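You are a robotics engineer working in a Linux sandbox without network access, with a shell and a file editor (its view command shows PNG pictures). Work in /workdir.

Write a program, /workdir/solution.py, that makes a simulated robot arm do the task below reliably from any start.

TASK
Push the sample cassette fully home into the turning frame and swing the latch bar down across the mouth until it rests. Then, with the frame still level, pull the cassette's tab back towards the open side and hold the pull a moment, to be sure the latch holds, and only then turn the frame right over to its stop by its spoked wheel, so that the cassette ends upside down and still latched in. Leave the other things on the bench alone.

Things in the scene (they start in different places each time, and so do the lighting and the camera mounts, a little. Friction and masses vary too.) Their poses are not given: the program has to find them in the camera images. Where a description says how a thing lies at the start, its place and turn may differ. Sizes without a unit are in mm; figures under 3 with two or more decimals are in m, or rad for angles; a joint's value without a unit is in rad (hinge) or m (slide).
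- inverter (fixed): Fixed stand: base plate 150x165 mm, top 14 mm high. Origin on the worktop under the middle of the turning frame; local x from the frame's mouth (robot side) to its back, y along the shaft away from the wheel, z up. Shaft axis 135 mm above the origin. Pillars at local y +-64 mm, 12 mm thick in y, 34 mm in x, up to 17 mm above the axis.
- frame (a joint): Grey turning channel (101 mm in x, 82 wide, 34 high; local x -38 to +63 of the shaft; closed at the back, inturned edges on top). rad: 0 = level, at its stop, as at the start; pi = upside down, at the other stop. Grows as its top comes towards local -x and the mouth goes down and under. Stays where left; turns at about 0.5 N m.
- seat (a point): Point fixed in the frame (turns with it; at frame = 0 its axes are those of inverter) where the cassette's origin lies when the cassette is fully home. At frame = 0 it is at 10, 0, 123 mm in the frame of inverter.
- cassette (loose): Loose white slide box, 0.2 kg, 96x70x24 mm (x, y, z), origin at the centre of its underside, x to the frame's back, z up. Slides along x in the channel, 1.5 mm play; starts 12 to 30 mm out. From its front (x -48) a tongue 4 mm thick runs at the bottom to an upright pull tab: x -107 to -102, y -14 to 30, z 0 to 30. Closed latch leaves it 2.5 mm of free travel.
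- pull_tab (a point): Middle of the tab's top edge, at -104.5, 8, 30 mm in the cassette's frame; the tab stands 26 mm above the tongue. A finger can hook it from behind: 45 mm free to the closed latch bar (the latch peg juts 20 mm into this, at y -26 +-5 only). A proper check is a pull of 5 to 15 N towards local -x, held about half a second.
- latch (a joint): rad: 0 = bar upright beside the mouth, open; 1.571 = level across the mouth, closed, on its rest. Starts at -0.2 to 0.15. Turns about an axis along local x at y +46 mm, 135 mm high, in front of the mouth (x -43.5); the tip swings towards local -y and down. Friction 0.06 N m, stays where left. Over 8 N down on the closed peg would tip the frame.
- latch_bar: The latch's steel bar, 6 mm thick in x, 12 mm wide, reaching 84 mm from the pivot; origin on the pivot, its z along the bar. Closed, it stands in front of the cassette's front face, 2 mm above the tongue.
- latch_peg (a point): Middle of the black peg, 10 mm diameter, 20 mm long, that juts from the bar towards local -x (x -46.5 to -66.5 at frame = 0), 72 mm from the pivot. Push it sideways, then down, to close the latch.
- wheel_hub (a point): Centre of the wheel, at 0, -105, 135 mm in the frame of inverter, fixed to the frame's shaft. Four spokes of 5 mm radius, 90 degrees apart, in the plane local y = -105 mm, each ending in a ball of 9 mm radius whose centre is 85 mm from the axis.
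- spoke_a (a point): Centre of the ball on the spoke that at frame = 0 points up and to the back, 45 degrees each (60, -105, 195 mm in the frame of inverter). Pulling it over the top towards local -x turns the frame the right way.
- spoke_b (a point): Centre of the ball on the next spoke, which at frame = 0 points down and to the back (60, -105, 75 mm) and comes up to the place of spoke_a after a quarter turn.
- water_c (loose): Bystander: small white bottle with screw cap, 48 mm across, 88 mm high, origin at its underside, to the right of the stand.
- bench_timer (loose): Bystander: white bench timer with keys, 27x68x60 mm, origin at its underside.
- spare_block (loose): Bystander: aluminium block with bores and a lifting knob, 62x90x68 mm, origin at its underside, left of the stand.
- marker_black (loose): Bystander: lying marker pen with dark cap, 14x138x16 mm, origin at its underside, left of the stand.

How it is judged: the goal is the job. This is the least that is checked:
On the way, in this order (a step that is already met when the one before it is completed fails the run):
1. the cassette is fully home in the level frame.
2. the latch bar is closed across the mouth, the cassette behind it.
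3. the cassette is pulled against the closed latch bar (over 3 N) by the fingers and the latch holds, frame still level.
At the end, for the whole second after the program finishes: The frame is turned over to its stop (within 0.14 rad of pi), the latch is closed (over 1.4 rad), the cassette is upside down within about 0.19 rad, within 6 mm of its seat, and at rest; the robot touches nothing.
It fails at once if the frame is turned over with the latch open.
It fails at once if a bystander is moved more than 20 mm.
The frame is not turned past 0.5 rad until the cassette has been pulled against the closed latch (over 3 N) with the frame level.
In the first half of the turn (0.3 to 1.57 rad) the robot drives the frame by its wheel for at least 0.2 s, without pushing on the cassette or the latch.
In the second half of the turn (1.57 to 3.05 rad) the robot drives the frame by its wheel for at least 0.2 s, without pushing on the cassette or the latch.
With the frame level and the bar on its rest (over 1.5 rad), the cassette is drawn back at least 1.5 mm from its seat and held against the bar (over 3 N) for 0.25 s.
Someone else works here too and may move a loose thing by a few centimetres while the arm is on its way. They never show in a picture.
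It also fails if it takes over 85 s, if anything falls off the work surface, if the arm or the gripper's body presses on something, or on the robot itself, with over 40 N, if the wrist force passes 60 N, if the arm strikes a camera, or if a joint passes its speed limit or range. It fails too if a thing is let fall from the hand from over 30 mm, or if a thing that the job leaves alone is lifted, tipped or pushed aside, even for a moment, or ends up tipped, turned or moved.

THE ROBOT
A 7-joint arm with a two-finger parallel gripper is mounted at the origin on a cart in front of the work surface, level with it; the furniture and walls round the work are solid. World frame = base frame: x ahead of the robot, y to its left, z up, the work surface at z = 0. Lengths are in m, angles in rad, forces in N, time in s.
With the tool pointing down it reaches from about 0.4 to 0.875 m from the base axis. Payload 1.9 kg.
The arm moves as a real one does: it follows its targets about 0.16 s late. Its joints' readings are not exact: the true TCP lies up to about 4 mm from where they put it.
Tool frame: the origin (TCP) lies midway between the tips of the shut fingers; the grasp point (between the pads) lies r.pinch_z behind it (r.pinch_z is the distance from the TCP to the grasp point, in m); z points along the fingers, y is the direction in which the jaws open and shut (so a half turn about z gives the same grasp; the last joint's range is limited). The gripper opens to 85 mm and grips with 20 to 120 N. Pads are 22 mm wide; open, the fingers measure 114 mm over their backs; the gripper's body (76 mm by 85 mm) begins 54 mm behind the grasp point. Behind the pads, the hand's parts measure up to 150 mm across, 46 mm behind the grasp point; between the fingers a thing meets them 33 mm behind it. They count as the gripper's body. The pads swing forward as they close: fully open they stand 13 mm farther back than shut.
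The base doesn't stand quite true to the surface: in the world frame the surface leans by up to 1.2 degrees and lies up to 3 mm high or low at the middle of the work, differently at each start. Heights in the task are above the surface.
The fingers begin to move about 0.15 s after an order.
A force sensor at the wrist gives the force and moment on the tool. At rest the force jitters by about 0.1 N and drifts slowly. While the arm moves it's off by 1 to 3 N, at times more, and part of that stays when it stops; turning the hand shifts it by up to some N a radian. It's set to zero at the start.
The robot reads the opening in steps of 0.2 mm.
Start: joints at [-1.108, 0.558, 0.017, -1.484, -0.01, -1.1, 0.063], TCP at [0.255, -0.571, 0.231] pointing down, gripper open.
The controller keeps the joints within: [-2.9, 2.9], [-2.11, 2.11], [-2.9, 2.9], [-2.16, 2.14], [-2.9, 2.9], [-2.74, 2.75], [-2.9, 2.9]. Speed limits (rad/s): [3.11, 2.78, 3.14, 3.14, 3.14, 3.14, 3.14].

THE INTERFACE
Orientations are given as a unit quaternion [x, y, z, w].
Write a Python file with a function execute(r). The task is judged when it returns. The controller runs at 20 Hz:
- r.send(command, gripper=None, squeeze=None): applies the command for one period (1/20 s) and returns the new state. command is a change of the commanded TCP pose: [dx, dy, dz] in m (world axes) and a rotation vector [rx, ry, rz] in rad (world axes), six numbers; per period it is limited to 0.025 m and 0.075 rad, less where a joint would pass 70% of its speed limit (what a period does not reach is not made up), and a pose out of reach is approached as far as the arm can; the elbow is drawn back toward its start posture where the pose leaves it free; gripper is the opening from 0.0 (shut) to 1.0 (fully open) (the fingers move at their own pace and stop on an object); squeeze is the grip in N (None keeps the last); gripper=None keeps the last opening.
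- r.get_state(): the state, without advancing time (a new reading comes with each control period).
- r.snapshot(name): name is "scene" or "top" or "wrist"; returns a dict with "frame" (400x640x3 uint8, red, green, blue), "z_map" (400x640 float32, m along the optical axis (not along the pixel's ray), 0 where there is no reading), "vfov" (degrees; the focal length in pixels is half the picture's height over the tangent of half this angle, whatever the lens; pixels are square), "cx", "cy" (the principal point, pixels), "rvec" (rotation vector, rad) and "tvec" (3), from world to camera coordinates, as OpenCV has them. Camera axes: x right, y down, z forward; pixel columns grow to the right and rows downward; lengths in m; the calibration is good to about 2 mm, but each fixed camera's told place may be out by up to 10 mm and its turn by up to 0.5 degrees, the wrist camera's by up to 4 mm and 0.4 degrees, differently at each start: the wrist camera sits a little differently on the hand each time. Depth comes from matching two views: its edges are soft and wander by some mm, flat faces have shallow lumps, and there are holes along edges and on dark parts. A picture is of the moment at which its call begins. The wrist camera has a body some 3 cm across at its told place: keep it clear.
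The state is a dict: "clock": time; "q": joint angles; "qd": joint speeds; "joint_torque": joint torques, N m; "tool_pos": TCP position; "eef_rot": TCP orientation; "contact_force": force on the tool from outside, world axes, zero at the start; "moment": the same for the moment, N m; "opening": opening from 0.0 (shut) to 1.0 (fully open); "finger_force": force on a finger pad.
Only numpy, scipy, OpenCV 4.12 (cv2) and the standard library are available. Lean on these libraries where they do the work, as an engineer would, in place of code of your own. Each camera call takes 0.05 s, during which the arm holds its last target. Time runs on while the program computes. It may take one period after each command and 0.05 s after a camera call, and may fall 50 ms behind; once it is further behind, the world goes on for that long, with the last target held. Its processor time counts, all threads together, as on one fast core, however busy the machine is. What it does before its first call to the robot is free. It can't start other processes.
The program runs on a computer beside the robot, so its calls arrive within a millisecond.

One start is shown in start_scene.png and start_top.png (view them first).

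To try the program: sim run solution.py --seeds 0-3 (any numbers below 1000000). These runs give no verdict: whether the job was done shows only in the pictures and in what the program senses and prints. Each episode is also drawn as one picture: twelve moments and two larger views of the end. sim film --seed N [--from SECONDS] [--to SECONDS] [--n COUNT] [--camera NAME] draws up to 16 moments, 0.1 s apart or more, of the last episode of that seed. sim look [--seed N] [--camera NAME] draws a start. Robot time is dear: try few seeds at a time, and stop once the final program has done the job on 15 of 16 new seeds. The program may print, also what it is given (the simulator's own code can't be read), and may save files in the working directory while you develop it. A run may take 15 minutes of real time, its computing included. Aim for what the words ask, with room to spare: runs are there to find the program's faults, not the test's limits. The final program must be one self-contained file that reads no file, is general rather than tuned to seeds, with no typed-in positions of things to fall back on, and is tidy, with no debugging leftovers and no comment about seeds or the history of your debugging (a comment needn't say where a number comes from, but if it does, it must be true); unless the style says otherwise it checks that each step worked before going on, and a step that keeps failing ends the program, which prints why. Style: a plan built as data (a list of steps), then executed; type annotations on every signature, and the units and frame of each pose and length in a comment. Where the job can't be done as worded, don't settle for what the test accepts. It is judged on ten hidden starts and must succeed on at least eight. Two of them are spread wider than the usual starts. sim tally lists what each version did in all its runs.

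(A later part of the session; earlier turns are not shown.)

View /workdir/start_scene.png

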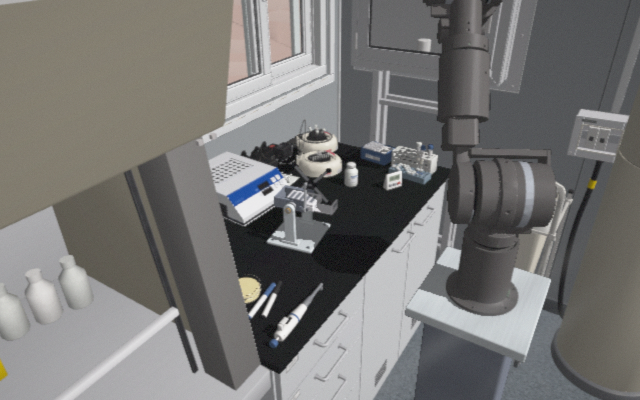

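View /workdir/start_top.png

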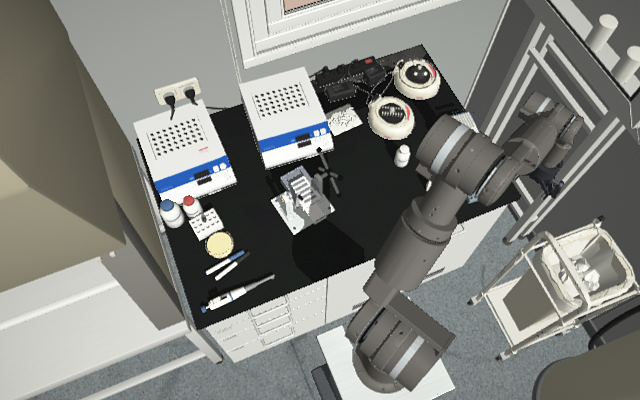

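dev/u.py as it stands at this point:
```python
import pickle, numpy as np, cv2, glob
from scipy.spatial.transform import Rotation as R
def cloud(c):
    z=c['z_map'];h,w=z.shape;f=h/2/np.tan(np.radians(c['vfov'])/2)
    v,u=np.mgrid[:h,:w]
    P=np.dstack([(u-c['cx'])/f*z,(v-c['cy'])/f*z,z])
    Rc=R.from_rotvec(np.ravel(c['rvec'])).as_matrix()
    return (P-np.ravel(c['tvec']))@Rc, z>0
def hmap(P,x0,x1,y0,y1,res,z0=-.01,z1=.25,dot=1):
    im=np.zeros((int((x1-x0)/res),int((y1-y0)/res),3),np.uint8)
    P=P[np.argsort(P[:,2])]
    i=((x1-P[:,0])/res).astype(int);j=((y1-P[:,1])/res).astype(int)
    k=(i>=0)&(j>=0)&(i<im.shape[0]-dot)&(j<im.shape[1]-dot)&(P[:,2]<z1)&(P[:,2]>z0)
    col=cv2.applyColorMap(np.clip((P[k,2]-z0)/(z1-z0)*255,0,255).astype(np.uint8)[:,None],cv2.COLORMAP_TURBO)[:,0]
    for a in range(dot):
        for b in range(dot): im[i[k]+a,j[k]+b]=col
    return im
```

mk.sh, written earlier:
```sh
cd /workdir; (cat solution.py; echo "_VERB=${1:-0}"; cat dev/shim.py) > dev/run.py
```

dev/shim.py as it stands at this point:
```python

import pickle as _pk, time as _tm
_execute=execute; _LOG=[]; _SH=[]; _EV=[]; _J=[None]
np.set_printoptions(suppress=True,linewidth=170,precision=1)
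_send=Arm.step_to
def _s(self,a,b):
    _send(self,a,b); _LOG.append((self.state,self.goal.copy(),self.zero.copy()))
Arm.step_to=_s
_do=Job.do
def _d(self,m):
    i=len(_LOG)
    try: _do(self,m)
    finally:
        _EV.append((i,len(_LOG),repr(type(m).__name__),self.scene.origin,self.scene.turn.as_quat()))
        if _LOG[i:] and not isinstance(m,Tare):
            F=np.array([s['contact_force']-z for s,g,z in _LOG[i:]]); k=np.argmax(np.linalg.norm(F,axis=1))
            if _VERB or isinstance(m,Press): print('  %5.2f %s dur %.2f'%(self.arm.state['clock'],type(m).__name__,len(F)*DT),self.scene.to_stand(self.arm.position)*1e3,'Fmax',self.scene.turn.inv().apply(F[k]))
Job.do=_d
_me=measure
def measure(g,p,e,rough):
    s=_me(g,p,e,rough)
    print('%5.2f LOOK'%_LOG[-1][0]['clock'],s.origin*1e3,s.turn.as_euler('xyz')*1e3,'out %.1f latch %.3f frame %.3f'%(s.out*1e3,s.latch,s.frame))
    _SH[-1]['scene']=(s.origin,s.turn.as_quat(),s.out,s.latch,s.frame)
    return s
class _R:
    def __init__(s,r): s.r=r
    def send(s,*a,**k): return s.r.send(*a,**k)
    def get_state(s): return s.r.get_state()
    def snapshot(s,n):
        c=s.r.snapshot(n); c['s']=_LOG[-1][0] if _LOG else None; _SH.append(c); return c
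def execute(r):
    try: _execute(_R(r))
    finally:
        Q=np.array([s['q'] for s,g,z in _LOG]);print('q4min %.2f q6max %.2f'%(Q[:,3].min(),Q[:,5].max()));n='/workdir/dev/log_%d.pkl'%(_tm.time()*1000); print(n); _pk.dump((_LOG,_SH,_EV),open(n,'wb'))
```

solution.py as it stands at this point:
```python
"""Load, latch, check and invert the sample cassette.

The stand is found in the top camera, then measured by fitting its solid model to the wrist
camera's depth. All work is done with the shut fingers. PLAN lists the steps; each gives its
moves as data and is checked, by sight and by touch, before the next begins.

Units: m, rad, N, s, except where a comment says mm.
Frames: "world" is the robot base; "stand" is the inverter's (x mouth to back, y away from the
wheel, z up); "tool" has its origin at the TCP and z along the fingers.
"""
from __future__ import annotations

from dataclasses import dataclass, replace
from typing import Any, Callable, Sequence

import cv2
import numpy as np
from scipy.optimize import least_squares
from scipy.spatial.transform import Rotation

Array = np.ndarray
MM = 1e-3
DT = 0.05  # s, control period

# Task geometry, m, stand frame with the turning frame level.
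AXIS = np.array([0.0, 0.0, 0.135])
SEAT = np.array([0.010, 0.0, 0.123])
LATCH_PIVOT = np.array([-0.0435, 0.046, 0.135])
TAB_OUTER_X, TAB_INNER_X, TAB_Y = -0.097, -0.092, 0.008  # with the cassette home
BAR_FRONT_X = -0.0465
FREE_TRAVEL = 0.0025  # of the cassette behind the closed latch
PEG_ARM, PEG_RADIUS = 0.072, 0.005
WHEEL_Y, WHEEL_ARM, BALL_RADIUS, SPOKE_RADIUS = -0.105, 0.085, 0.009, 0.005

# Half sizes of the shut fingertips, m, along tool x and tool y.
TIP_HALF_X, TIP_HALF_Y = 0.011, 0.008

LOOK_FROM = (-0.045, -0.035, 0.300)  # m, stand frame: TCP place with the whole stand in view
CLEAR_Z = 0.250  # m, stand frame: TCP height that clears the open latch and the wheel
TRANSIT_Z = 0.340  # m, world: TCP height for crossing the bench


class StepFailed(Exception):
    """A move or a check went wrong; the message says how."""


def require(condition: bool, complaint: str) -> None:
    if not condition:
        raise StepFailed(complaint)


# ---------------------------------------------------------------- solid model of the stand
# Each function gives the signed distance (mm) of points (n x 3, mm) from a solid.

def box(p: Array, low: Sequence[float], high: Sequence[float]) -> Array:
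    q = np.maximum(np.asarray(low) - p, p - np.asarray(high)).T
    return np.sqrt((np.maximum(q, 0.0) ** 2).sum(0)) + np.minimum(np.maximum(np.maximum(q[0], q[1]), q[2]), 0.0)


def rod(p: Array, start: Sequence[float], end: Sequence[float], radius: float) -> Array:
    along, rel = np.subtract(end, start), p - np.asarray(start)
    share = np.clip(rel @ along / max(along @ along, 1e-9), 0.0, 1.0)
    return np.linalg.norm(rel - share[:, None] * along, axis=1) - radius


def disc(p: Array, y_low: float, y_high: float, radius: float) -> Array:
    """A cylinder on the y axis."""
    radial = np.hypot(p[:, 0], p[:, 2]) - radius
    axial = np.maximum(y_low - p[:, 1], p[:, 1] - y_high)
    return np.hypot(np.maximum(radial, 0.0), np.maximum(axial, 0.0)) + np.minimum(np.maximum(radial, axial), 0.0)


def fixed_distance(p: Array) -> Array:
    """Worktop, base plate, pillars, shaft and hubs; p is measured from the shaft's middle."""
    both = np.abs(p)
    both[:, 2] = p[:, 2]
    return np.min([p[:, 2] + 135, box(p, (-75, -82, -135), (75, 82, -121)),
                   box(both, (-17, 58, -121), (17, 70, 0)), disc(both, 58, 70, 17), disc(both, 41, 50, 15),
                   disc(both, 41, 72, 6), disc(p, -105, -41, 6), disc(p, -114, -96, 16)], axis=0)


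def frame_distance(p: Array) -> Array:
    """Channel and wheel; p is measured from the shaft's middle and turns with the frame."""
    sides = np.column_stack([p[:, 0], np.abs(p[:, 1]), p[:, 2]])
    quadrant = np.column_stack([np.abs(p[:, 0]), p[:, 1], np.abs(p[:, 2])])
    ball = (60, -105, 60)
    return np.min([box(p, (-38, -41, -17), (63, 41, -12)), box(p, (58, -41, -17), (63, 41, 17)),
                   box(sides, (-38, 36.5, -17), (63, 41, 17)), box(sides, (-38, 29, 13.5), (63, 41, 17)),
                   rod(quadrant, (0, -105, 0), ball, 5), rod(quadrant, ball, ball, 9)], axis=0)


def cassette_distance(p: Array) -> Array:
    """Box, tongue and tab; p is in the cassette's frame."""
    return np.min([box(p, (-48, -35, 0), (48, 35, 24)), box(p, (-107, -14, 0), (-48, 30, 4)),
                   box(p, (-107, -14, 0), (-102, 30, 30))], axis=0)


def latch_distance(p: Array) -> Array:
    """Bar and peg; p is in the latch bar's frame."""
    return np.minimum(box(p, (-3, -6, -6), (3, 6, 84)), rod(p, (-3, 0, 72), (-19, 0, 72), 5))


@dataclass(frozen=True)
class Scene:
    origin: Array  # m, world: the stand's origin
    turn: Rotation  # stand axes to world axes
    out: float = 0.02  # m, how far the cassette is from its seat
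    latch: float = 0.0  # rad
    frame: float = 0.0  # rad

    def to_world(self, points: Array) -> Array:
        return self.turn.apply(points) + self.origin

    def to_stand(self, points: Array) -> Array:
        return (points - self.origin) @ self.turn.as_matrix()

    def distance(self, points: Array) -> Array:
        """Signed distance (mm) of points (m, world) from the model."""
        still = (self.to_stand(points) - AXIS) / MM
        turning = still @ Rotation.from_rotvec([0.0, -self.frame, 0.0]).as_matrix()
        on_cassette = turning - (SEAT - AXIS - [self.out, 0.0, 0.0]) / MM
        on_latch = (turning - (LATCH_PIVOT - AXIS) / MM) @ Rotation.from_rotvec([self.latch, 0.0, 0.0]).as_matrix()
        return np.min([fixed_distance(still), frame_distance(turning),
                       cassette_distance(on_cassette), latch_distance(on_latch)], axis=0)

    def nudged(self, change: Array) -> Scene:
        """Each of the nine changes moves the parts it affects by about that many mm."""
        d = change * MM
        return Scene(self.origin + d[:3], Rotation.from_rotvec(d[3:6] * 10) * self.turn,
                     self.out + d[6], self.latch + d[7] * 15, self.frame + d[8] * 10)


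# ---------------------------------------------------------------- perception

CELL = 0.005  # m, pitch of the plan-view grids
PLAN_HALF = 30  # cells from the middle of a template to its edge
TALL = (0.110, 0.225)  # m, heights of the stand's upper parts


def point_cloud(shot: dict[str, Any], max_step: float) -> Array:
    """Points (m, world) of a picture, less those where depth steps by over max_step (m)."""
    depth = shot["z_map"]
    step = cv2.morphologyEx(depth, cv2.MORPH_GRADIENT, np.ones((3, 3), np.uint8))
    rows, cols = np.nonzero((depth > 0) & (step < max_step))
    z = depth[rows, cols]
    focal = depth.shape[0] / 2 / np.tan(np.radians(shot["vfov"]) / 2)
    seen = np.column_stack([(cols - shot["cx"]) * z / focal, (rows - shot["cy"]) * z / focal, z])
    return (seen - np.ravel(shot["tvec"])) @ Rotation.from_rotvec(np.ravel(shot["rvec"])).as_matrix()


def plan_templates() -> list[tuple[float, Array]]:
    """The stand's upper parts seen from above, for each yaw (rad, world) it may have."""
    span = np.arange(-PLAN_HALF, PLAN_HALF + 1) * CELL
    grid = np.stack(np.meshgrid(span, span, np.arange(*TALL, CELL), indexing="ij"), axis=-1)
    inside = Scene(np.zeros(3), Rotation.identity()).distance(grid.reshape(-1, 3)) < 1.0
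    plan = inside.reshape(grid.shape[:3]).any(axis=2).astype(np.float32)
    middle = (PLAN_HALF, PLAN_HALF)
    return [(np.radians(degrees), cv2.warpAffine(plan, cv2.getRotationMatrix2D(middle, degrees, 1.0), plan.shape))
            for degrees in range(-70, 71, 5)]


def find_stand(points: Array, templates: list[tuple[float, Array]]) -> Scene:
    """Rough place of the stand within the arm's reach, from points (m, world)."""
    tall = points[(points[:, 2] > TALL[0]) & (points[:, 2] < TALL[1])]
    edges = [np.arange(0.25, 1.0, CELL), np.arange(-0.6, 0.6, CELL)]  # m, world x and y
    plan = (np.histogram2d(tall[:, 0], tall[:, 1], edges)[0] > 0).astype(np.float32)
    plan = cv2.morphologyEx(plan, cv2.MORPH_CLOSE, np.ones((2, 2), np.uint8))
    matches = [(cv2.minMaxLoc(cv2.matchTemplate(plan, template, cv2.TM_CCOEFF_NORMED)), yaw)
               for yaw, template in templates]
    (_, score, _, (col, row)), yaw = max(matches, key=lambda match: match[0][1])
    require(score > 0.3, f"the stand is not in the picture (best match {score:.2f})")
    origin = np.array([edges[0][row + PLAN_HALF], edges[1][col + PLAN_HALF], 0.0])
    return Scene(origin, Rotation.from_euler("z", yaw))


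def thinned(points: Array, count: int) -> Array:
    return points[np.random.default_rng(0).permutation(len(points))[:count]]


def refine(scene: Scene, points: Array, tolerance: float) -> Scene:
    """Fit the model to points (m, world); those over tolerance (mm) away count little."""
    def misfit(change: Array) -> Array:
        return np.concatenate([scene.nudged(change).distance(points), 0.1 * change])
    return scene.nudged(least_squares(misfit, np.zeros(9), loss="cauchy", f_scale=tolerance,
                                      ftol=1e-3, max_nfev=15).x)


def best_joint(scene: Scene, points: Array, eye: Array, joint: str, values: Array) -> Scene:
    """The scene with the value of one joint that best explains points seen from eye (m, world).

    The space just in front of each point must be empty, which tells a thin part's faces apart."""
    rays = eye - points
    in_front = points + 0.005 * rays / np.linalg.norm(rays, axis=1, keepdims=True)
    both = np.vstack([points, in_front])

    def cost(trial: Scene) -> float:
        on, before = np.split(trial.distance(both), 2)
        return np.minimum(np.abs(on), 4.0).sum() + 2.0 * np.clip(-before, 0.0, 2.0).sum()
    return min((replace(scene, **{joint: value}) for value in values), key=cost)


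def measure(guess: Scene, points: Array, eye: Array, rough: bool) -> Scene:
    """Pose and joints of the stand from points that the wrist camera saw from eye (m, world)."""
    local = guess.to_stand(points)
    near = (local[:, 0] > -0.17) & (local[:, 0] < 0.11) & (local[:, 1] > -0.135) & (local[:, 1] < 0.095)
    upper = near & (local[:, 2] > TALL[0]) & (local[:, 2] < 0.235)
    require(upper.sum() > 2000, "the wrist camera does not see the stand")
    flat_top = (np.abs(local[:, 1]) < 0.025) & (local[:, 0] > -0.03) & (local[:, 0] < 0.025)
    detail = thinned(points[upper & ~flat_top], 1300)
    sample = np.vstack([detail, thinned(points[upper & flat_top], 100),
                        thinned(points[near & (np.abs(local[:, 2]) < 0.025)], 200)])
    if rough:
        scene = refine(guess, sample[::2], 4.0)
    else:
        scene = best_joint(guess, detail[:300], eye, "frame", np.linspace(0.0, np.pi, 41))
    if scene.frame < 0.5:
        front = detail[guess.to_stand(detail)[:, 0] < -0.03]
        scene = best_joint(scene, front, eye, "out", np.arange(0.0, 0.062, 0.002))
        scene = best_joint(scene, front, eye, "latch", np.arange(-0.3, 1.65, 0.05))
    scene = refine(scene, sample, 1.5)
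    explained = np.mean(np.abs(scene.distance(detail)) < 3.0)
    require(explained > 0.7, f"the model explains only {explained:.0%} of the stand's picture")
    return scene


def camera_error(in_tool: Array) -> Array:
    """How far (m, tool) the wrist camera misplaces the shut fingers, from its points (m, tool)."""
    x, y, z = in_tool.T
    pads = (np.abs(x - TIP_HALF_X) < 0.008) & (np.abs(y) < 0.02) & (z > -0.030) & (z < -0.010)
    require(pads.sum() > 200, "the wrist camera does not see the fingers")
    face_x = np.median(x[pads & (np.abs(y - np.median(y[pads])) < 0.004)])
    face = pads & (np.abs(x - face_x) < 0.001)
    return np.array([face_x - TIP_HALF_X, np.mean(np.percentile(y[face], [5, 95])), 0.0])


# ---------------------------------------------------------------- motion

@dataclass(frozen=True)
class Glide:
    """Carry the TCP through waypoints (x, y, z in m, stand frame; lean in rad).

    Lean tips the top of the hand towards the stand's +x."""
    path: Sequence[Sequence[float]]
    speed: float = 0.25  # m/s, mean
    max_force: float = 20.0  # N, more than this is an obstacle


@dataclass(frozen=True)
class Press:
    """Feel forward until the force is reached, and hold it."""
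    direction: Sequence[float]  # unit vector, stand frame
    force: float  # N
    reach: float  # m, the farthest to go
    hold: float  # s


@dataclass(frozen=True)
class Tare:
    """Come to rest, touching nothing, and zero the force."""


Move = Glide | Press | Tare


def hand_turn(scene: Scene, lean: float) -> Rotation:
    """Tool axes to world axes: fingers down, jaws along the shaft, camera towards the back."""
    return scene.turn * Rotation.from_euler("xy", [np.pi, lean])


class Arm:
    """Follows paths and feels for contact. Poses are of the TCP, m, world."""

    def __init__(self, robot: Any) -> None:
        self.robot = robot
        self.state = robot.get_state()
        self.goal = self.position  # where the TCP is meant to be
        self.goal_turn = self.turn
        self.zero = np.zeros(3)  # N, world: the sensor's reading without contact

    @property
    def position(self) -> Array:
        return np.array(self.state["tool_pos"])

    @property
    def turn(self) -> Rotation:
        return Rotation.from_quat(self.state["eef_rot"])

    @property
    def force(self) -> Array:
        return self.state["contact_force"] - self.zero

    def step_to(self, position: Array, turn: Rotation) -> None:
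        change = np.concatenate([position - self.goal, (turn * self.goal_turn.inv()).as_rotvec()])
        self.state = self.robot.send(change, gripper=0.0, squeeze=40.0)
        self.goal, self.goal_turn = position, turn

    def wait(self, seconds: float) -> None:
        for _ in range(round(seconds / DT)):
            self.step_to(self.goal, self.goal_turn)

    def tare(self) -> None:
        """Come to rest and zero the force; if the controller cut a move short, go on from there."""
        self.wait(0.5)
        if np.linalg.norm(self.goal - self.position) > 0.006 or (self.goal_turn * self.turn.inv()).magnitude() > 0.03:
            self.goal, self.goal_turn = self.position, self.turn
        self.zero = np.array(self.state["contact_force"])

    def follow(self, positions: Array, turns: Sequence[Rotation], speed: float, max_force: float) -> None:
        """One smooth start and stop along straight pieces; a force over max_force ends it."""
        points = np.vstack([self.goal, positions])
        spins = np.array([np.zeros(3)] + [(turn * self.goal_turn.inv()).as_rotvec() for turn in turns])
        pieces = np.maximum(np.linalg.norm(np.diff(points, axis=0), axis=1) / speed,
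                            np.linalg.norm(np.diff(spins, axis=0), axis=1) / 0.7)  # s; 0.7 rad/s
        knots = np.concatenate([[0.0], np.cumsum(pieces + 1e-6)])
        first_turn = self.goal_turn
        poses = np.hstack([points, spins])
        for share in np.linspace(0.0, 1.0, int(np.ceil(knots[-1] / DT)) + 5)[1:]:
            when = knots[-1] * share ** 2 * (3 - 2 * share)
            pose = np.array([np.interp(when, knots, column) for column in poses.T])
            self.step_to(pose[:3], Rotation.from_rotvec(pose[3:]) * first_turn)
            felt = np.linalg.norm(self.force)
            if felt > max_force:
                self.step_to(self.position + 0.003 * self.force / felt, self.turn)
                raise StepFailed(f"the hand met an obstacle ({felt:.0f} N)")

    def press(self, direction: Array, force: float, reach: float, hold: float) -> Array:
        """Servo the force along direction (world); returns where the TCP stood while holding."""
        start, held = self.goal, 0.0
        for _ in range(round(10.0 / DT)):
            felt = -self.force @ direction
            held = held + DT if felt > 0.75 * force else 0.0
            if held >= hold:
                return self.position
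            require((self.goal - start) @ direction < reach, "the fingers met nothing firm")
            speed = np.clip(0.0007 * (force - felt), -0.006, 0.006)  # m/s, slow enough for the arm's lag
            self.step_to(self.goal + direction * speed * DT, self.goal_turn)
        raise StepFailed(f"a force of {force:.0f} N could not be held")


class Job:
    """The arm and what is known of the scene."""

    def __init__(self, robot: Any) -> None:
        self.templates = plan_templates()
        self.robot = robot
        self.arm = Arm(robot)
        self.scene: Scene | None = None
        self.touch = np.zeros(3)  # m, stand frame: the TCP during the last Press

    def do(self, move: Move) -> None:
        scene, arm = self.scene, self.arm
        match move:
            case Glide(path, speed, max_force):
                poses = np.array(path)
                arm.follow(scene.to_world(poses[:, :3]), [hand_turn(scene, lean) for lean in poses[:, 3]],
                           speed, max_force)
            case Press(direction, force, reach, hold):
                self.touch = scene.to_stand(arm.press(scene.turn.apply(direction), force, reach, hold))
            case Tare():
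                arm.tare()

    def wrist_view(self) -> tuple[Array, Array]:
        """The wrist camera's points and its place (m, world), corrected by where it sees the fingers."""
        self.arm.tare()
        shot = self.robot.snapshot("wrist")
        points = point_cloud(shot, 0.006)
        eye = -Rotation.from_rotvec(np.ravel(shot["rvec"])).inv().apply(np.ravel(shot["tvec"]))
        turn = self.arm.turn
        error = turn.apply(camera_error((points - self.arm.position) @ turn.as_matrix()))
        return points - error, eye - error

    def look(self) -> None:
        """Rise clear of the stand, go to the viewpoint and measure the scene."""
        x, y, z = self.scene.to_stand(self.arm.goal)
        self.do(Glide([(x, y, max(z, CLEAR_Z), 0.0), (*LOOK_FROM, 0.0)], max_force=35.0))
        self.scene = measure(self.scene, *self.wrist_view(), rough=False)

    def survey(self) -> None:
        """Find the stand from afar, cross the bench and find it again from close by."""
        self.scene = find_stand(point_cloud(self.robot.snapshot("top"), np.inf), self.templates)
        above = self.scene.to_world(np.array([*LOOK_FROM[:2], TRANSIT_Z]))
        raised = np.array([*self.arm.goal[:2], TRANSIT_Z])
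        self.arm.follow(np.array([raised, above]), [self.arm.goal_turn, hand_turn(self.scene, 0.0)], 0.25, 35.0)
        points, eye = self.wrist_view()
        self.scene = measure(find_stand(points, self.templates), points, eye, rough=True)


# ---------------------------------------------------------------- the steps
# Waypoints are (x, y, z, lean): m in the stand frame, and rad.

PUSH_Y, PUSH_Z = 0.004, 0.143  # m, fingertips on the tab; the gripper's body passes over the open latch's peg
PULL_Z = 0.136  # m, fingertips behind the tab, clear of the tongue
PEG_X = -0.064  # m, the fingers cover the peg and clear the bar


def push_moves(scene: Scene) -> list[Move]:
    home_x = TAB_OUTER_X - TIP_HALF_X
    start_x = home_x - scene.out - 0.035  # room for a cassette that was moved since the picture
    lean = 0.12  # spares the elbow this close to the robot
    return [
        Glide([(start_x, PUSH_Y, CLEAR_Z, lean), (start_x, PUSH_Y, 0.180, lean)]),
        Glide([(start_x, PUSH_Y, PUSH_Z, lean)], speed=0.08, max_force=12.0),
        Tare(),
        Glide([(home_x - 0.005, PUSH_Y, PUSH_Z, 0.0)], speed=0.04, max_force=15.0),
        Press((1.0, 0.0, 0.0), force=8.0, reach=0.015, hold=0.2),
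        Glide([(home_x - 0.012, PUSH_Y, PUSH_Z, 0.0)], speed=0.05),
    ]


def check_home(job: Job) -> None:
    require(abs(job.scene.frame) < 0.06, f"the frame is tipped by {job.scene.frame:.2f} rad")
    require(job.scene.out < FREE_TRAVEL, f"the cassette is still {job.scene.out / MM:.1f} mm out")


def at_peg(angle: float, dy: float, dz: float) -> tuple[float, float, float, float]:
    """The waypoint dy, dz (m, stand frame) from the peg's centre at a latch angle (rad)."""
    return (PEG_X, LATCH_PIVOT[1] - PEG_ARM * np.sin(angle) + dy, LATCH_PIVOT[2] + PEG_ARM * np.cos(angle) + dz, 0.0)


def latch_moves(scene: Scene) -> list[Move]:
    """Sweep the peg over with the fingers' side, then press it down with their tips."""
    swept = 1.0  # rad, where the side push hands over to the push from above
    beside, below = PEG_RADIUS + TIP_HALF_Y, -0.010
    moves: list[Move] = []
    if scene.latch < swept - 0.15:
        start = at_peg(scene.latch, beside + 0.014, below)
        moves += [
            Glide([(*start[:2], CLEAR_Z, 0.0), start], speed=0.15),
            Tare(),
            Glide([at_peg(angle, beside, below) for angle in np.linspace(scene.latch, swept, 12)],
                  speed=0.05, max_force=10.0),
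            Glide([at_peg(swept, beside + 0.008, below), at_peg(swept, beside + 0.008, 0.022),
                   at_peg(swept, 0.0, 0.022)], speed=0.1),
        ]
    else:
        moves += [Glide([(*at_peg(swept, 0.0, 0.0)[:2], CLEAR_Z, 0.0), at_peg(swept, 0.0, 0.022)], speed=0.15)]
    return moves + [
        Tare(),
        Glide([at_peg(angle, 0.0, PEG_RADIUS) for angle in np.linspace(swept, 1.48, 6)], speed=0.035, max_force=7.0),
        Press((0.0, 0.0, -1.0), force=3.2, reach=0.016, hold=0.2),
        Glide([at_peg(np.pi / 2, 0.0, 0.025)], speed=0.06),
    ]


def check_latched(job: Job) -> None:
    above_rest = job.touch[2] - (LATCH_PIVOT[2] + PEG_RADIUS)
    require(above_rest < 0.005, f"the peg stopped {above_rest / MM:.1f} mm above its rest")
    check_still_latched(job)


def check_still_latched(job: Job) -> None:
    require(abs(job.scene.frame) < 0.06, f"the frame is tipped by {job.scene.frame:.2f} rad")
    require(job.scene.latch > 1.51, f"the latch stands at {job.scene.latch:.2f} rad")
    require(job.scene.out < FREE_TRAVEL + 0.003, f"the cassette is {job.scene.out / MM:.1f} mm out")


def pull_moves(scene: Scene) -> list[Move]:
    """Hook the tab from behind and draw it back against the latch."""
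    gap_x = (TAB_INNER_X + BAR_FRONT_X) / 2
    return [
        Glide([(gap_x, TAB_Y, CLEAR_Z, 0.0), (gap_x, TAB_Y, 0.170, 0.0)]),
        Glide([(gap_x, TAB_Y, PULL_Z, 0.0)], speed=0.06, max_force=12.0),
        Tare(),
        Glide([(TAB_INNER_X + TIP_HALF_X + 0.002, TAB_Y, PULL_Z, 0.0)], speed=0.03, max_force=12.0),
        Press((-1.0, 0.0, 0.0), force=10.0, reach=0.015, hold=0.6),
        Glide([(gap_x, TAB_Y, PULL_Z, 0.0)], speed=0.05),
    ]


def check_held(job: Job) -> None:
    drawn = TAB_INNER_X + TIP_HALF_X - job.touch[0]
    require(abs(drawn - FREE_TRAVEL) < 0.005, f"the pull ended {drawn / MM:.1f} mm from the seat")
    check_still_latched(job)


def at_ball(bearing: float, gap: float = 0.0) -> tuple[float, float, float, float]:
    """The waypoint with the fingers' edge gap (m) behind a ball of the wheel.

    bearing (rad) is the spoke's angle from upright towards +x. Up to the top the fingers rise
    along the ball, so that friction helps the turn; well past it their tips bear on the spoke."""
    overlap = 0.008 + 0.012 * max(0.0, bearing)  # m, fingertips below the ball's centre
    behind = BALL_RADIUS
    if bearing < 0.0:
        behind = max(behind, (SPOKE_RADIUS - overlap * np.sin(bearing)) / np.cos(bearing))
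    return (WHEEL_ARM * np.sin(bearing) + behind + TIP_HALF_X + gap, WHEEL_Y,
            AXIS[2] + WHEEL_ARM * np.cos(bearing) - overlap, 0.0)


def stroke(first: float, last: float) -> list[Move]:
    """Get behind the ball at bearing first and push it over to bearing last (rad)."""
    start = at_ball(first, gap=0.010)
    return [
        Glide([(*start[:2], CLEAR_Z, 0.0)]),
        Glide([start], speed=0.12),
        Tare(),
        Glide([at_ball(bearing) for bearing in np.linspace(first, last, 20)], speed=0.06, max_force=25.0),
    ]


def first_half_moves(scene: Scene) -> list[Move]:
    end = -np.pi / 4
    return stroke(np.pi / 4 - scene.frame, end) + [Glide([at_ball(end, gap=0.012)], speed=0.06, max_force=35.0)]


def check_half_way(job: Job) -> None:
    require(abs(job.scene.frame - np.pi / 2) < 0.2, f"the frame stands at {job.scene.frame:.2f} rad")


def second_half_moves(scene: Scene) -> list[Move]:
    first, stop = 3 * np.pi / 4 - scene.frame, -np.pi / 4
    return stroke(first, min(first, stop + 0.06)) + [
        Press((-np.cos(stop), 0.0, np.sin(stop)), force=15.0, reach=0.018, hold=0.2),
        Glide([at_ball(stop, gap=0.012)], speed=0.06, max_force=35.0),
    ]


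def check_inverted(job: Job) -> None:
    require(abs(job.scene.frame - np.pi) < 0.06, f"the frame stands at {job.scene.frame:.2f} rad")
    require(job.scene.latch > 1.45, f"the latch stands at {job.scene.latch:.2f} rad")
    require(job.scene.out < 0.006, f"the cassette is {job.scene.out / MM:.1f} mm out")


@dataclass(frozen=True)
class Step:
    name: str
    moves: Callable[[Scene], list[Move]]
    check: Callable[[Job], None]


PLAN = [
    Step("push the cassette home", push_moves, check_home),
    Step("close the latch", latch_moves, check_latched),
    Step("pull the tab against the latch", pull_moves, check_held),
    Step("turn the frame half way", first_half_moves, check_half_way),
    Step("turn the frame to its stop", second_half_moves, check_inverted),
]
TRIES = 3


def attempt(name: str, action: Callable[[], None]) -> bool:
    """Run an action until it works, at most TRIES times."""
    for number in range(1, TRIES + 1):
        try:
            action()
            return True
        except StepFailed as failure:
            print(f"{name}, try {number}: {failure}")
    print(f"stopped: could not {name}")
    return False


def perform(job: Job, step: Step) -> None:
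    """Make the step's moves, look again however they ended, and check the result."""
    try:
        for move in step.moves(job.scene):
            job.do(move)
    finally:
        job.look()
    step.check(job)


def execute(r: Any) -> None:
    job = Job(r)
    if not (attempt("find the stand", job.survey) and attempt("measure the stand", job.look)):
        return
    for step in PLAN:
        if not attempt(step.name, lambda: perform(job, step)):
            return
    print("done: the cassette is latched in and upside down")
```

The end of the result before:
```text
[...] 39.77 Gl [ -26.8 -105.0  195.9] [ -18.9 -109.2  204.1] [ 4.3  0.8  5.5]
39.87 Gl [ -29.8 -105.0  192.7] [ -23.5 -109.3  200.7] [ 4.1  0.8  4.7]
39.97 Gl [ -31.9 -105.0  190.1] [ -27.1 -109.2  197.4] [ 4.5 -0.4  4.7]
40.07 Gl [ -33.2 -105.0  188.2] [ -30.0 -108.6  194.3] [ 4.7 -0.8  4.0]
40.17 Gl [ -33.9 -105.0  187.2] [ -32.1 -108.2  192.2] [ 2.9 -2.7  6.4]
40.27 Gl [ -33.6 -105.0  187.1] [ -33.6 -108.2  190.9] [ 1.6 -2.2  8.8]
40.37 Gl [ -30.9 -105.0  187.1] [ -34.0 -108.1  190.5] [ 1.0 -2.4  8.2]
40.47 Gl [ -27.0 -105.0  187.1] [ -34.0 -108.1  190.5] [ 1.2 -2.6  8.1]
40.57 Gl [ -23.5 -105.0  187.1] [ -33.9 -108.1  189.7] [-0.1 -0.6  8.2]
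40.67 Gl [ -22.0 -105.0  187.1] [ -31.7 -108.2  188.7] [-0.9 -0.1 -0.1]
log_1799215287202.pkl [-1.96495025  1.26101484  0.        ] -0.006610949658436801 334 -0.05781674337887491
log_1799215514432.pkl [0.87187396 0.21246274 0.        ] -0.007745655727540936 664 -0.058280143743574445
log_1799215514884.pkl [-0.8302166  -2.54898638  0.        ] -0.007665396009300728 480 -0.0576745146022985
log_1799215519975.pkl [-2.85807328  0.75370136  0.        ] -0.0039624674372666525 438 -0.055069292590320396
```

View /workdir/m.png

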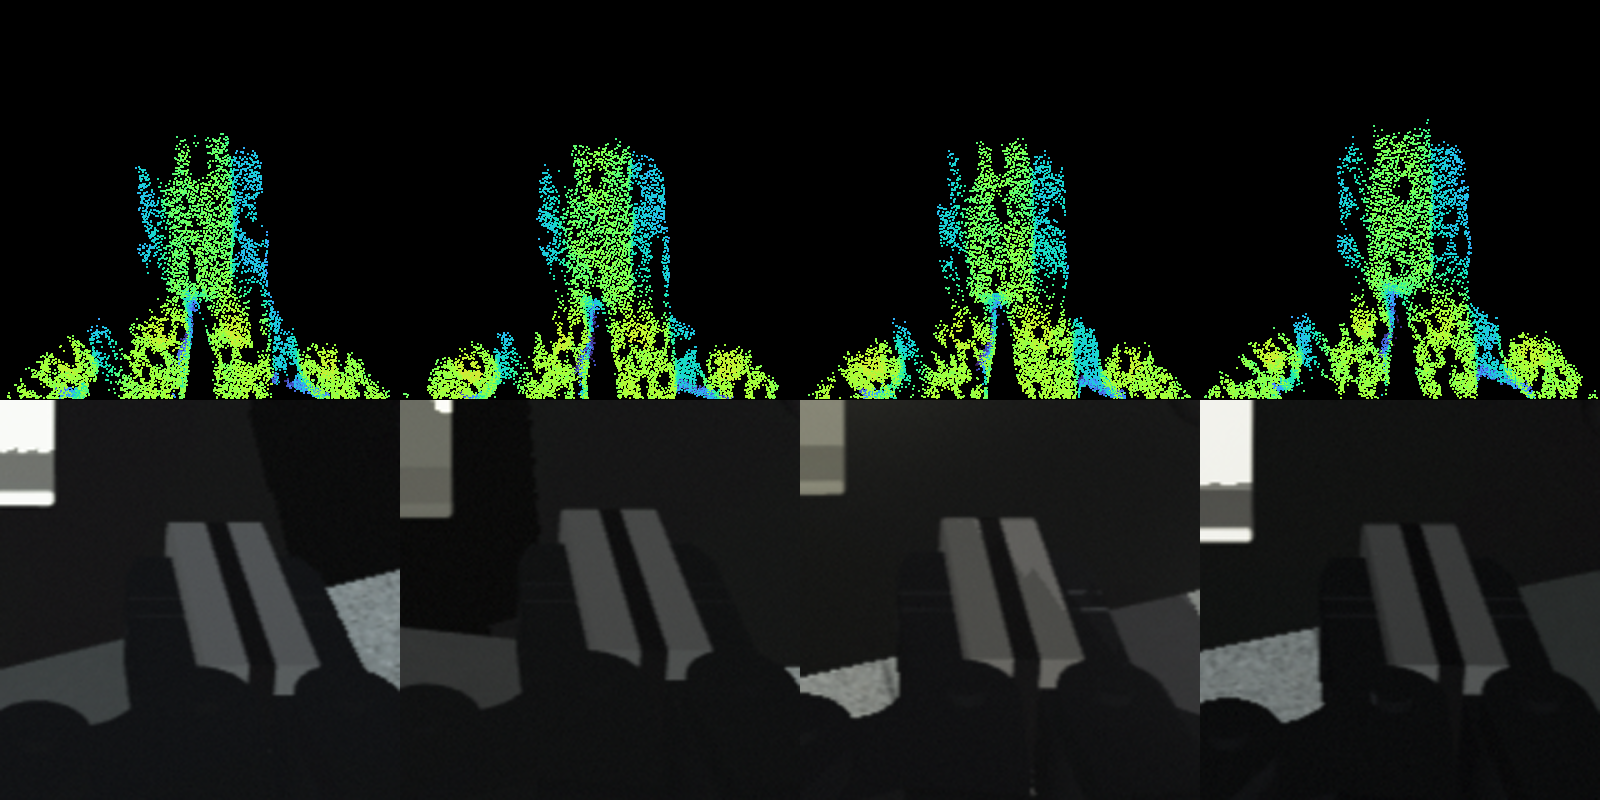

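```bash
cd /workdir; python3 - <<'E'
s=open('solution.py').read()
def rep(a,b):
    global s
    assert s.count(a)==1,(a,s.count(a)); s=s.replace(a,b)
a=s.index("def measure");b=s.index("# ---------------------------------------------------------------- motion")
s=s[:a]+'''def stand_sample(scene: Scene, points: Array) -> tuple[Array, Array]:
    """Of points (m, world): some on the stand's edges and small parts, and some on level faces."""
    x, y, z = scene.to_stand(points).T
    near = (x > -0.17) & (x < 0.11) & (y > -0.135) & (y < 0.095)
    upper = near & (z > TALL[0]) & (z < 0.235)
    require(upper.sum() > 2000, "the wrist camera does not see the stand")
    middle = (np.abs(y) < 0.025) & (x > -0.03) & (x < 0.025)
    level = [thinned(points[upper & middle], 100), thinned(points[near & (np.abs(z) < 0.025)], 200)]
    return thinned(points[upper & ~middle], 1300), np.vstack(level)


def measure(scene: Scene, points: Array, eye: Array, joints: Sequence[str]) -> Scene:
    """Update the scene from points seen from eye (m, world); the named joints may have moved far."""
    detail, level = stand_sample(scene, points)
    front = detail[scene.to_stand(detail)[:, 0] < -0.03]
    for joint in joints:
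        scene = best_joint(scene, detail[:400] if joint == "frame" else front, eye, joint)
    scene = refine(scene, np.vstack([detail, level]), 1.5)
    explained = np.mean(np.abs(scene.distance(detail)) < 2.0)
    require(explained > 0.75, f"the model explains only {explained:.0%} of the stand's picture")
    return scene


def camera_error(in_tool: Array) -> Array:
    """How far (m, tool) the wrist camera misplaces the shut fingers, from its points (m, tool)."""
    x, y, z = in_tool.T
    pads = (np.abs(x - TIP_HALF_X) < 0.008) & (np.abs(y) < 0.02) & (z > -0.030) & (z < 0.010)
    require(pads.sum() > 200, "the wrist camera does not see the fingers")
    face_x = np.median(x[pads & (np.abs(y - np.median(y[pads])) < 0.004)])
    face = pads & (np.abs(x - face_x) < 0.001)
    return np.array([face_x - TIP_HALF_X, np.mean(np.percentile(y[face], [5, 95])),
                     np.percentile(z[face], 97) - SEEN_TIP_Z])


'''+s[b:]
rep('''TALL = (0.110, 0.225)  # m, heights of the stand's upper parts
''','''TALL = (0.110, 0.225)  # m, heights of the stand's upper parts
SEEN_TIP_Z = -0.007  # m, tool: the depth map's soft edge hides the last of the fingertips
JOINT_VALUES = {"out": np.arange(0.0, 0.062, 0.002),  # m
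                "latch": np.arange(-0.3, 1.65, 0.05),  # rad
                "frame": np.linspace(0.0, np.pi, 41)}  # rad
LOADING, TURNING = ("out", "latch"), ("frame",)  # the joints that move in each part of the job
''')
rep("joint: str, values: Array)","joint: str)")
rep("for value in values)","for value in JOINT_VALUES[joint])")
a=s.index("    def look(self)");b=s.index("# ---------------------------------------------------------------- the steps")
s=s[:a]+'''    def look(self, joints: Sequence[str] = LOADING) -> None:
        """Rise clear of the stand, go to the viewpoint and measure the scene."""
        x, y, z = self.scene.to_stand(self.arm.goal)
        self.do(Glide([(x, y, max(z, CLEAR_Z), 0.0), (*LOOK_FROM, 0.0)], max_force=35.0))
        self.scene = measure(self.scene, *self.wrist_view(), joints)

    def find(self) -> None:
        """Find the stand in the top camera."""
        self.scene = find_stand(point_cloud(self.robot.snapshot("top"), np.inf), self.templates)

    def approach(self) -> None:
        """Cross the bench and find the stand again from above it."""
        above = self.scene.to_world(np.array([*LOOK_FROM[:2], TRANSIT_Z]))
        raised = np.array([*self.arm.goal[:2], TRANSIT_Z])
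        self.arm.follow(np.array([raised, above]), [self.arm.goal_turn, hand_turn(self.scene, 0.0)], 0.25, 35.0)
        points, eye = self.wrist_view()
        rough = find_stand(points, self.templates)
        rough = refine(rough, np.vstack(stand_sample(rough, points))[::2], 4.0)
        self.scene = measure(rough, points, eye, LOADING)


'''+s[b:]
rep('''        Glide([(home_x - 0.012, PUSH_Y, PUSH_Z, 0.0)], speed=0.05),
''','''        Glide([(home_x - 0.012, PUSH_Y, PUSH_Z, 0.0)], speed=0.05),
        Glide([(home_x - 0.012, PUSH_Y, CLEAR_Z, 0.0)]),
''')
rep('''    moves: list[Move] = []
    if scene.latch''','''    moves = push_moves(scene) if scene.out > FREE_TRAVEL and scene.latch < swept else []
    if scene.latch''')
rep('''then press it down with their tips."""''','''then press it down with their tips.

    A cassette that has come out again would stop the bar, so it is pushed back first."""''')
rep("end = -np.pi / 4\n","end = -np.pi / 4 - 0.05  # rad, a little over, for the arm gives under the load\n")
rep('''    check: Callable[[Job], None]
''','''    joints: Sequence[str]  # what the look after the moves searches for
    check: Callable[[Job], None]
''')
for k in("push_moves","latch_moves","pull_moves"): rep(k+", check",k+", LOADING, check")
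for k in("first_half_moves","second_half_moves"): rep(k+", check",k+", TURNING, check")
rep("        job.look()\n","        job.look(step.joints)\n")
rep('''    if not (attempt("find the stand", job.survey) and attempt("measure the stand", job.look)):
        return
    for step in PLAN:
        if not attempt(step.name, lambda: perform(job, step)):
            return
    print(''','''    actions = [("find the stand", job.find), ("approach the stand", job.approach), ("measure the stand", job.look)]
    actions += [(step.name, partial(perform, job, step)) for step in PLAN]
    if all(attempt(name, action) for name, action in actions):
        print(''')
rep("from typing","from functools import partial\nfrom typing")
open('solution.py','w').write(s)
t=open('dev/shim.py').read()
t=t.replace("frame %.3f'%(s.out*1e3,s.latch,s.frame))","frame %.3f'%(s.out*1e3,s.latch,s.frame))")
open('dev/shim.py','w').write(t)
E
cd dev; cat > t2.py <<'E'
import sys;sys.path.insert(0,'..')
from u import *
import solution as S
np.set_printoptions(suppress=True,linewidth=170,precision=2)
T=S.plan_templates()
_mt=cv2.matchTemplate;M=[]
def mt(*a): m=_mt(*a);M.append(m);return m
cv2.matchTemplate=mt
for f in sorted(glob.glob('log*'))[int(sys.argv[1]):]:
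    L,SH,EV=pickle.load(open(f,'rb'));M.clear()
    g=S.find_stand(S.point_cloud(SH[0],np.inf),T);m=np.max(M,0);b=m.max();i,j=np.unravel_index(m.argmax(),m.shape);m[max(0,i-15):i+15,max(0,j-15):j+15]=0
    Z=[];X=[]
    for c in SH[1:]:
        s=c['s'];P=S.point_cloud(c,.006);Rt=R.from_quat(s['eef_rot']);e=S.camera_error((P-s['tool_pos'])@Rt.as_matrix());Z.append(e*1e3)
        if 'scene' in c:
            o,q,*j=c['scene'];sc=S.Scene(o,R.from_quat(q),*j);P=P-Rt.apply(e*([1,1,0] if len(sys.argv)>2 else 1));X.append(np.mean(abs(sc.distance(S.stand_sample(sc,P)[0]))<2))
    print(f[-9:-4],'score %.2f next %.2f'%(b,m.max()),'err',(g.origin-o)[:2]*1e3,'%.2f'%(g.turn*sc.turn.inv()).as_rotvec()[2],'cam',np.mean(Z,0),np.std(Z,0),'expl',np.array(X))
E
python3 t2.py 0 old
```

```text
87202 score 0.84 next 0.42 err [13.47 -7.77] 0.02 cam [-1.95  1.2  -1.71] [0.07 0.03 0.2 ] expl [0.96 0.98 0.97 0.97 0.97 0.98 0.97]
14432 score 0.85 next 0.46 err [ 6.36 -9.82] 0.05 cam [ 1.03  0.17 -3.33] [0.08 0.15 0.21] expl [0.97 0.97 0.98 0.98 0.97 0.99 0.97]
14884 score 0.82 next 0.32 err [ 2.61 13.85] -0.01 cam [-0.75 -2.65 -2.51] [0.06 0.05 0.3 ] expl [0.97 0.98 0.98 0.98 0.97 0.99 0.98]
19975 score 0.84 next 0.41 err [16.6   2.47] 0.07 cam [-2.91  0.65 -0.71] [0.14 0.15 0.09] expl [0.96 0.97 0.72 0.98 0.97 0.97 0.99 0.97]
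```

```bash
cd /workdir; python3 - <<'E'
s=open('solution.py').read()
def rep(a,b):
    global s
    assert s.count(a)==1,(a,s.count(a)); s=s.replace(a,b)
rep("SEEN_TIP_Z = -0.007 ","SEEN_TIP_Z = -0.008 ")
rep("explained > 0.75","explained > 0.85");rep("score > 0.3","score > 0.45")
rep('''def require(''','''class GaveUp(Exception):
    """A step kept failing, so the program ends."""


def require(''')
s=s[:s.index("def attempt")]+'''def attempt(name: str, action: Callable[[], None]) -> None:
    """Run an action until it works, at most TRIES times."""
    for number in range(1, TRIES + 1):
        try:
            return action()
        except StepFailed as failure:
            print(f"{name}, try {number}: {failure}")
    raise GaveUp(f"could not {name}")


def perform(job: Job, step: Step) -> None:
    """Make the step's moves, look again however they ended, and check the result."""
    try:
        for move in step.moves(job.scene):
            job.do(move)
    finally:
        attempt("measure the stand", partial(job.look, step.joints))
    step.check(job)


def execute(r: Any) -> None:
    job = Job(r)
    try:
        attempt("find the stand", job.find)
        attempt("approach the stand", job.approach)
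        attempt("measure the stand", partial(job.look, LOADING))
        for step in PLAN:
            attempt(step.name, partial(perform, job, step))
    except GaveUp as reason:
        print(f"stopped: {reason}")
    else:
        print("done: the cassette is latched in and upside down")
'''
rep("joints: Sequence[str] = LOADING","joints: Sequence[str]")
open('solution.py','w').write(s)
E
sh dev/mk.sh 0; sim run dev/run.py --seeds 4-7; cd dev; python3 t2.py 4
```

```text
seed 4: ran (49.04 s, 0.54 s of it while the program computed)
  peaks (forces smoothed over 0.04 s; joint_speed as a share of its limit): {'wrist_N': 16.71, 'joint_speed': 0.21}
  printed:
     3.95 LOOK [575.3  98.6  -0.4] [ 0.7 11.7 89.8] out 24.5 latch -0.002 frame -0.000
     5.04 LOOK [575.   98.5  -0.2] [ 0.9 11.9 93.8] out 23.7 latch -0.007 frame -0.001
      10.54 Press dur 1.60 [-107.8    3.7  143.7] Fmax [-8.   1.1  6. ]
    12.79 LOOK [575.1  98.   -0.6] [-0.6 11.6 93.3] out 0.5 latch -0.001 frame -0.002
      24.05 Press dur 4.25 [-63.9 -26.3 141.2] Fmax [-0.9 -0.6  4. ]
    25.90 LOOK [575.2  98.3  -0.4] [ 0.2 11.5 87.9] out 0.9 latch 1.584 frame -0.002
      30.51 Press dur 1.80 [-83.5   7.9 137.5] Fmax [10.1  0.1 -4.1]
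    32.51 LOOK [575.   98.1  -1.2] [-0.5 13.  91.5] out 2.8 latch 1.569 frame -0.001
    39.27 LOOK [575.1  97.3  -0. ] [-3.  11.8 90.4] out 2.8 latch 1.569 frame 1.559
      45.72 Press dur 1.60 [ -37.1 -108.3  187.5] Fmax [ 0.1 -0.6 17.4]
    47.57 LOOK [574.5  97.1  -1.6] [-7.3 16.9 88.3] out 2.6 latch 1.577 frame 3.140
    done: the cassette is latched in and upside down
    q4min -2.03 q6max -0.73
    /workdir/dev/log_1799215707320.pkl
seed 5: ran (49.98 s, 0.48 s of it while the program computed)
  peaks (forces smoothed over 0.04 s; joint_speed as a share of its limit): {'wrist_N': 19.43, 'joint_speed': 0.21}
  printed:
     3.90 LOOK [587.2  76.2  -1.5] [ 18.7  -6.4 246.9] out 21.6 latch 0.002 frame -0.002
     5.03 LOOK [586.5  75.2  -1.2] [ 17.3  -7.2 257.1] out 20.4 latch 0.016 frame -0.002
      10.35 Press dur 1.45 [-108.5    3.4  143.8] Fmax [-7.3  0.2  4.9]
    12.60 LOOK [586.6  74.9  -0.9] [ 16.7  -6.5 258.2] out 0.8 latch 0.014 frame -0.002
      25.22 Press dur 5.70 [-64.  -26.1 140.5] Fmax [-0.1 -0.8  3.9]
    27.07 LOOK [586.4  74.2  -1.3] [ 15.5  -6.3 258.9] out 0.8 latch 1.574 frame -0.002
      31.68 Press dur 1.80 [-83.8   7.8 137.4] Fmax [ 9.8 -0.4 -3.8]
    33.68 LOOK [586.1  75.   -1.2] [ 15.9  -6.8 262.3] out 2.3 latch 1.561 frame -0.002
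    40.43 LOOK [586.2  74.2  -1.5] [ 14.4  -5.9 259.5] out 2.3 latch 1.561 frame 1.552
      46.73 Press dur 1.50 [ -37.6 -106.4  188.5] Fmax [ 2.   7.4 18.5]
    48.53 LOOK [585.8  73.8  -2.1] [ 11.4  -0.8 257.7] out 3.1 latch 1.584 frame 3.139
    done: the cassette is latched in and upside down
    q4min -2.02 q6max -0.71
    /workdir/dev/log_1799215707227.pkl
seed 6: ran (49.83 s, 0.42 s of it while the program computed)
  peaks (forces smoothed over 0.04 s; joint_speed as a share of its limit): {'wrist_N': 18.17, 'joint_speed': 0.2}
  printed:
     3.80 LOOK [593.1  46.    0.4] [  8.4  17.3 118.5] out 22.1 latch 0.177 frame 0.002
     4.94 LOOK [593.6  45.5   0.4] [  7.6  15.3 117.5] out 22.2 latch 0.146 frame -0.001
      10.30 Press dur 1.45 [-107.6    3.6  143.8] Fmax [-7.5  0.4  5.4]
    12.55 LOOK [593.8  45.6   0.2] [  7.2  15.8 115.1] out 0.5 latch 0.113 frame 0.000
      24.75 Press dur 5.45 [-63.9 -26.4 140. ] Fmax [-0.4 -0.4  4.2]
    26.65 LOOK [593.4  46.1   0.1] [  9.2  15.2 117.3] out 0.2 latch 1.583 frame -0.002
      31.21 Press dur 1.75 [-83.3   7.9 137.4] Fmax [10.   0.5 -3. ]
    33.21 LOOK [593.6  45.4   0.3] [  6.9  12.9 120.9] out 2.4 latch 1.561 frame -0.004
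    39.97 LOOK [593.3  45.2  -0.1] [  5.8  14.6 124.3] out 2.4 latch 1.561 frame 1.557
      46.52 Press dur 1.75 [ -38.4 -108.9  188.4] Fmax [ 1.1  0.4 17.9]
    48.37 LOOK [592.7  44.7  -0.7] [  0.8  21.  118.3] out 3.0 latch 1.582 frame 3.141
    done: the cassette is latched in and upside down
    q4min -1.99 q6max -0.75
    /workdir/dev/log_1799215707228.pkl
seed 7: ran (49.47 s, 0.42 s of it while the program computed)
  peaks (forces smoothed over 0.04 s; joint_speed as a share of its limit): {'wrist_N': 21.88, 'joint_speed': 0.21}
  printed:
     3.85 LOOK [562.2  77.8   1.8] [ 14.3  -6.5 241. ] out 27.6 latch 0.040 frame 0.004
     4.97 LOOK [562.8  77.8   1.9] [ 13.6  -9.  241.9] out 27.7 latch 0.020 frame 0.001
      10.68 Press dur 1.70 [-107.3    3.6  143.8] Fmax [-7.8  1.   5.9]
    12.93 LOOK [563.3  77.    1.7] [ 10.1  -9.7 241.5] out 0.6 latch 0.050 frame 0.000
      24.38 Press dur 4.60 [-63.9 -25.8 140. ] Fmax [-1.  -2.6  4.7]
    26.28 LOOK [562.8  77.4   1.7] [ 12.8  -7.9 239.2] out 0.3 latch 1.582 frame -0.000
      30.84 Press dur 1.75 [-83.2   7.8 137.4] Fmax [ 9.8  0.5 -3.6]
    32.84 LOOK [562.7  77.5   2.4] [ 12.1  -9.  243.9] out 2.3 latch 1.569 frame 0.000
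    39.54 LOOK [562.8  76.9   1.6] [ 10.6  -8.1 242.7] out 2.3 latch 1.569 frame 1.545
      46.19 Press dur 1.75 [ -37.5 -107.7  187. ] Fmax [ 3.7  9.2 18.8]
    48.04 LOOK [562.5  76.    0.7] [  3.8  -4.5 241. ] out 3.4 latch 1.580 frame 3.142
    done: the cassette is latched in and upside down
    q4min -2.10 q6max -0.69
    /workdir/dev/log_1799215708942.pkl
seed 4 drawn, picture: /workdir/pics/film_11_4.png
seed 5 drawn, picture: /workdir/pics/film_11_5.png
seed 6 drawn, picture: /workdir/pics/film_11_6.png
seed 7 drawn, picture: /workdir/pics/film_11_7.png
4 run
07227 score 0.83 next 0.41 err [ 4.23 -3.77] 0.00 cam [3.15 0.86 1.2 ] [0.05 0.08 0.2 ] expl [0.96 0.97 0.97 0.96 0.97 0.99 0.97]
07228 score 0.83 next 0.35 err [17.26 -9.68] -0.03 cam [ 0.64  1.01 -3.07] [0.08 0.06 0.15] expl [0.97 0.96 0.98 0.97 0.96 0.99 0.99]
07320 score 0.85 next 0.35 err [-4.54 -2.14] -0.00 cam [ 0.99 -0.08  2.56] [0.09 0.04 0.34] expl [0.97 0.97 0.97 0.96 0.96 0.99 0.98]
08942 score 0.83 next 0.46 err [12.47 -1.03] 0.02 cam [ 0.45 -1.26 -1.4 ] [0.09 0.14 0.21] expl [0.96 0.97 0.98 0.97 0.97 0.99 0.97]
```

```bash
cd /workdir; sh dev/mk.sh 1; sed 's/scene.out - 0.035/scene.out - 0.095/' dev/run.py > dev/stress.py; cat >> dev/stress.py <<'E'
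_n=[0]
def _lm(sc):
    _n[0]+=1
    return latch_moves(replace(sc,out=0.0) if _n[0]==1 else sc)
PLAN=[replace(PLAN[1],moves=_lm)]+PLAN[2:]
E
sim run dev/stress.py --seeds 7
```

```text
seed 7: ran (54.09 s, 0.39 s of it while the program computed)
  peaks (forces smoothed over 0.04 s; joint_speed as a share of its limit): {'wrist_N': 21.94, 'joint_speed': 0.21}
  printed:
     3.85 LOOK [562.2  77.8   1.8] [ 14.3  -6.5 241. ] out 27.6 latch 0.040 frame 0.004
       4.58 Glide dur 0.45 [-36.7 -36.9 318. ] Fmax [ 2.2 -0.5  1.9]
     5.08 LOOK [562.2  77.6   1.5] [ 12.7  -7.6 243.8] out 27.9 latch 0.041 frame 0.003
       6.48 Glide dur 1.35 [-64.   70.3 206.7] Fmax [-1.1 -1.  -1.8]
       8.28 Glide dur 1.30 [-63.9  20.1 186.2] Fmax [-9.2 13.4 16.1]
       9.08 Glide dur 0.80 [-47.3 -22.8 287.4] Fmax [-8.  13.4 13.6]
     9.58 LOOK [563.3  77.8   1.7] [ 13.7  -9.5 242.6] out 27.8 latch 0.546 frame 0.017
    close the latch, try 1: the hand met an obstacle (16 N)
      10.99 Glide dur 1.30 [-227.7    1.8  198.5] Fmax [-1.9  0.6  2.6]
      11.69 Glide dur 0.70 [-231.2    3.6  149. ] Fmax [ 0.5 -0.6 -0.9]
      15.34 Glide dur 3.15 [-113.8    4.2  143.9] Fmax [-4.2  0.7  1.6]
      16.84 Press dur 1.50 [-108.6    3.9  143. ] Fmax [-7.6  2.6  5.4]
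      17.34 Glide dur 0.50 [-112.2    3.6  144.5] Fmax [-11.1   3.1   6.5]
      17.99 Glide dur 0.65 [-123.2    4.   229.8] Fmax [-0.8 -0.1 -1.5]
      19.09 Glide dur 1.10 [-60.7  36.7 197.7] Fmax [1.6 0.6 1.7]
      20.74 Glide dur 1.15 [-64.1  -0.3 167.1] Fmax [-0.7  2.4  0.3]
      21.59 Glide dur 0.85 [-64.1  -6.2 196.9] Fmax [0.7 0.7 0.9]
      23.79 Glide dur 1.70 [-64.1 -26.2 149. ] Fmax [ 0.3 -1.1  1.8]
      29.19 Press dur 5.40 [-64.  -26.1 139.4] Fmax [-0.5 -0.6  4. ]
      29.79 Glide dur 0.60 [-66.3 -25.6 155. ] Fmax [-0.6 -0.9  4.3]
      30.59 Glide dur 0.80 [-51.  -33.1 285.5] Fmax [0.  1.1 1.5]
    31.09 LOOK [562.8  77.9   1.7] [ 13.3  -9.4 243. ] out 0.7 latch 1.584 frame 0.011
      31.99 Glide dur 0.85 [-65.6   3.2 193.1] Fmax [ 0.4 -0.4  2.2]
      32.79 Glide dur 0.80 [-69.2   8.3 140.7] Fmax [0.  1.  0.6]
      33.84 Glide dur 0.55 [-77.8   7.6 134.5] Fmax [-0.8 -0.1 -0.5]
      35.59 Press dur 1.75 [-83.1   8.  137.5] Fmax [ 9.8  0.6 -3.3]
      36.14 Glide dur 0.55 [-76.1   7.9 137.7] Fmax [10.3  0.6 -3.3]
      37.09 Glide dur 0.95 [-50.3 -21.9 287.6] Fmax [-1.3  1.3  0.9]
    37.59 LOOK [563.6  77.1   1.7] [ 11.1 -10.2 238.9] out 3.0 latch 1.574 frame 0.011
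      38.49 Glide dur 0.85 [ 74.6 -98.1 254.3] Fmax [0.2 1.4 1.3]
      39.29 Glide dur 0.80 [  89.7 -105.   187.6] Fmax [ 1.2 -0.3  1.5]
      42.44 Glide dur 2.65 [ -34.7 -105.3  189.4] Fmax [ 2.7  0.7 10.5]
      42.89 Glide dur 0.45 [ -33.  -106.   186.8] Fmax [ 0.3  1.2 11.3]
      43.74 Glide dur 0.85 [-37.3 -51.4 293.4] Fmax [ 0.7 -1.  -2.1]
    44.24 LOOK [562.7  77.2   2. ] [ 11.4  -8.2 240.7] out 3.0 latch 1.574 frame 1.551
      45.14 Glide dur 0.85 [ 73.3 -95.8 254.3] Fmax [ 0.7  0.7 -1.5]
      45.99 Glide dur 0.85 [  91.7 -104.9  184.6] Fmax [-0.7 -1.8  0.5]
      49.04 Glide dur 2.55 [ -30.6 -106.8  193.8] Fmax [1.6 1.1 9.6]
      50.79 Press dur 1.75 [ -37.5 -107.8  186.9] Fmax [ 3.3  9.5 19. ]
      51.29 Glide dur 0.50 [ -31.8 -109.2  187.9] Fmax [ 3.6  9.9 19.7]
      52.14 Glide dur 0.85 [-36.8 -48.8 293.7] Fmax [-0.   0.1  2.3]
    52.64 LOOK [562.8  76.7   0.8] [  5.7  -5.3 235.2] out 3.2 latch 1.588 frame 3.140
    done: the cassette is latched in and upside down
    q4min -2.15 q6max -0.70
    /workdir/dev/log_1799215798254.pkl
seed 7 drawn, picture: /workdir/pics/film_12_7.png
1 run
```

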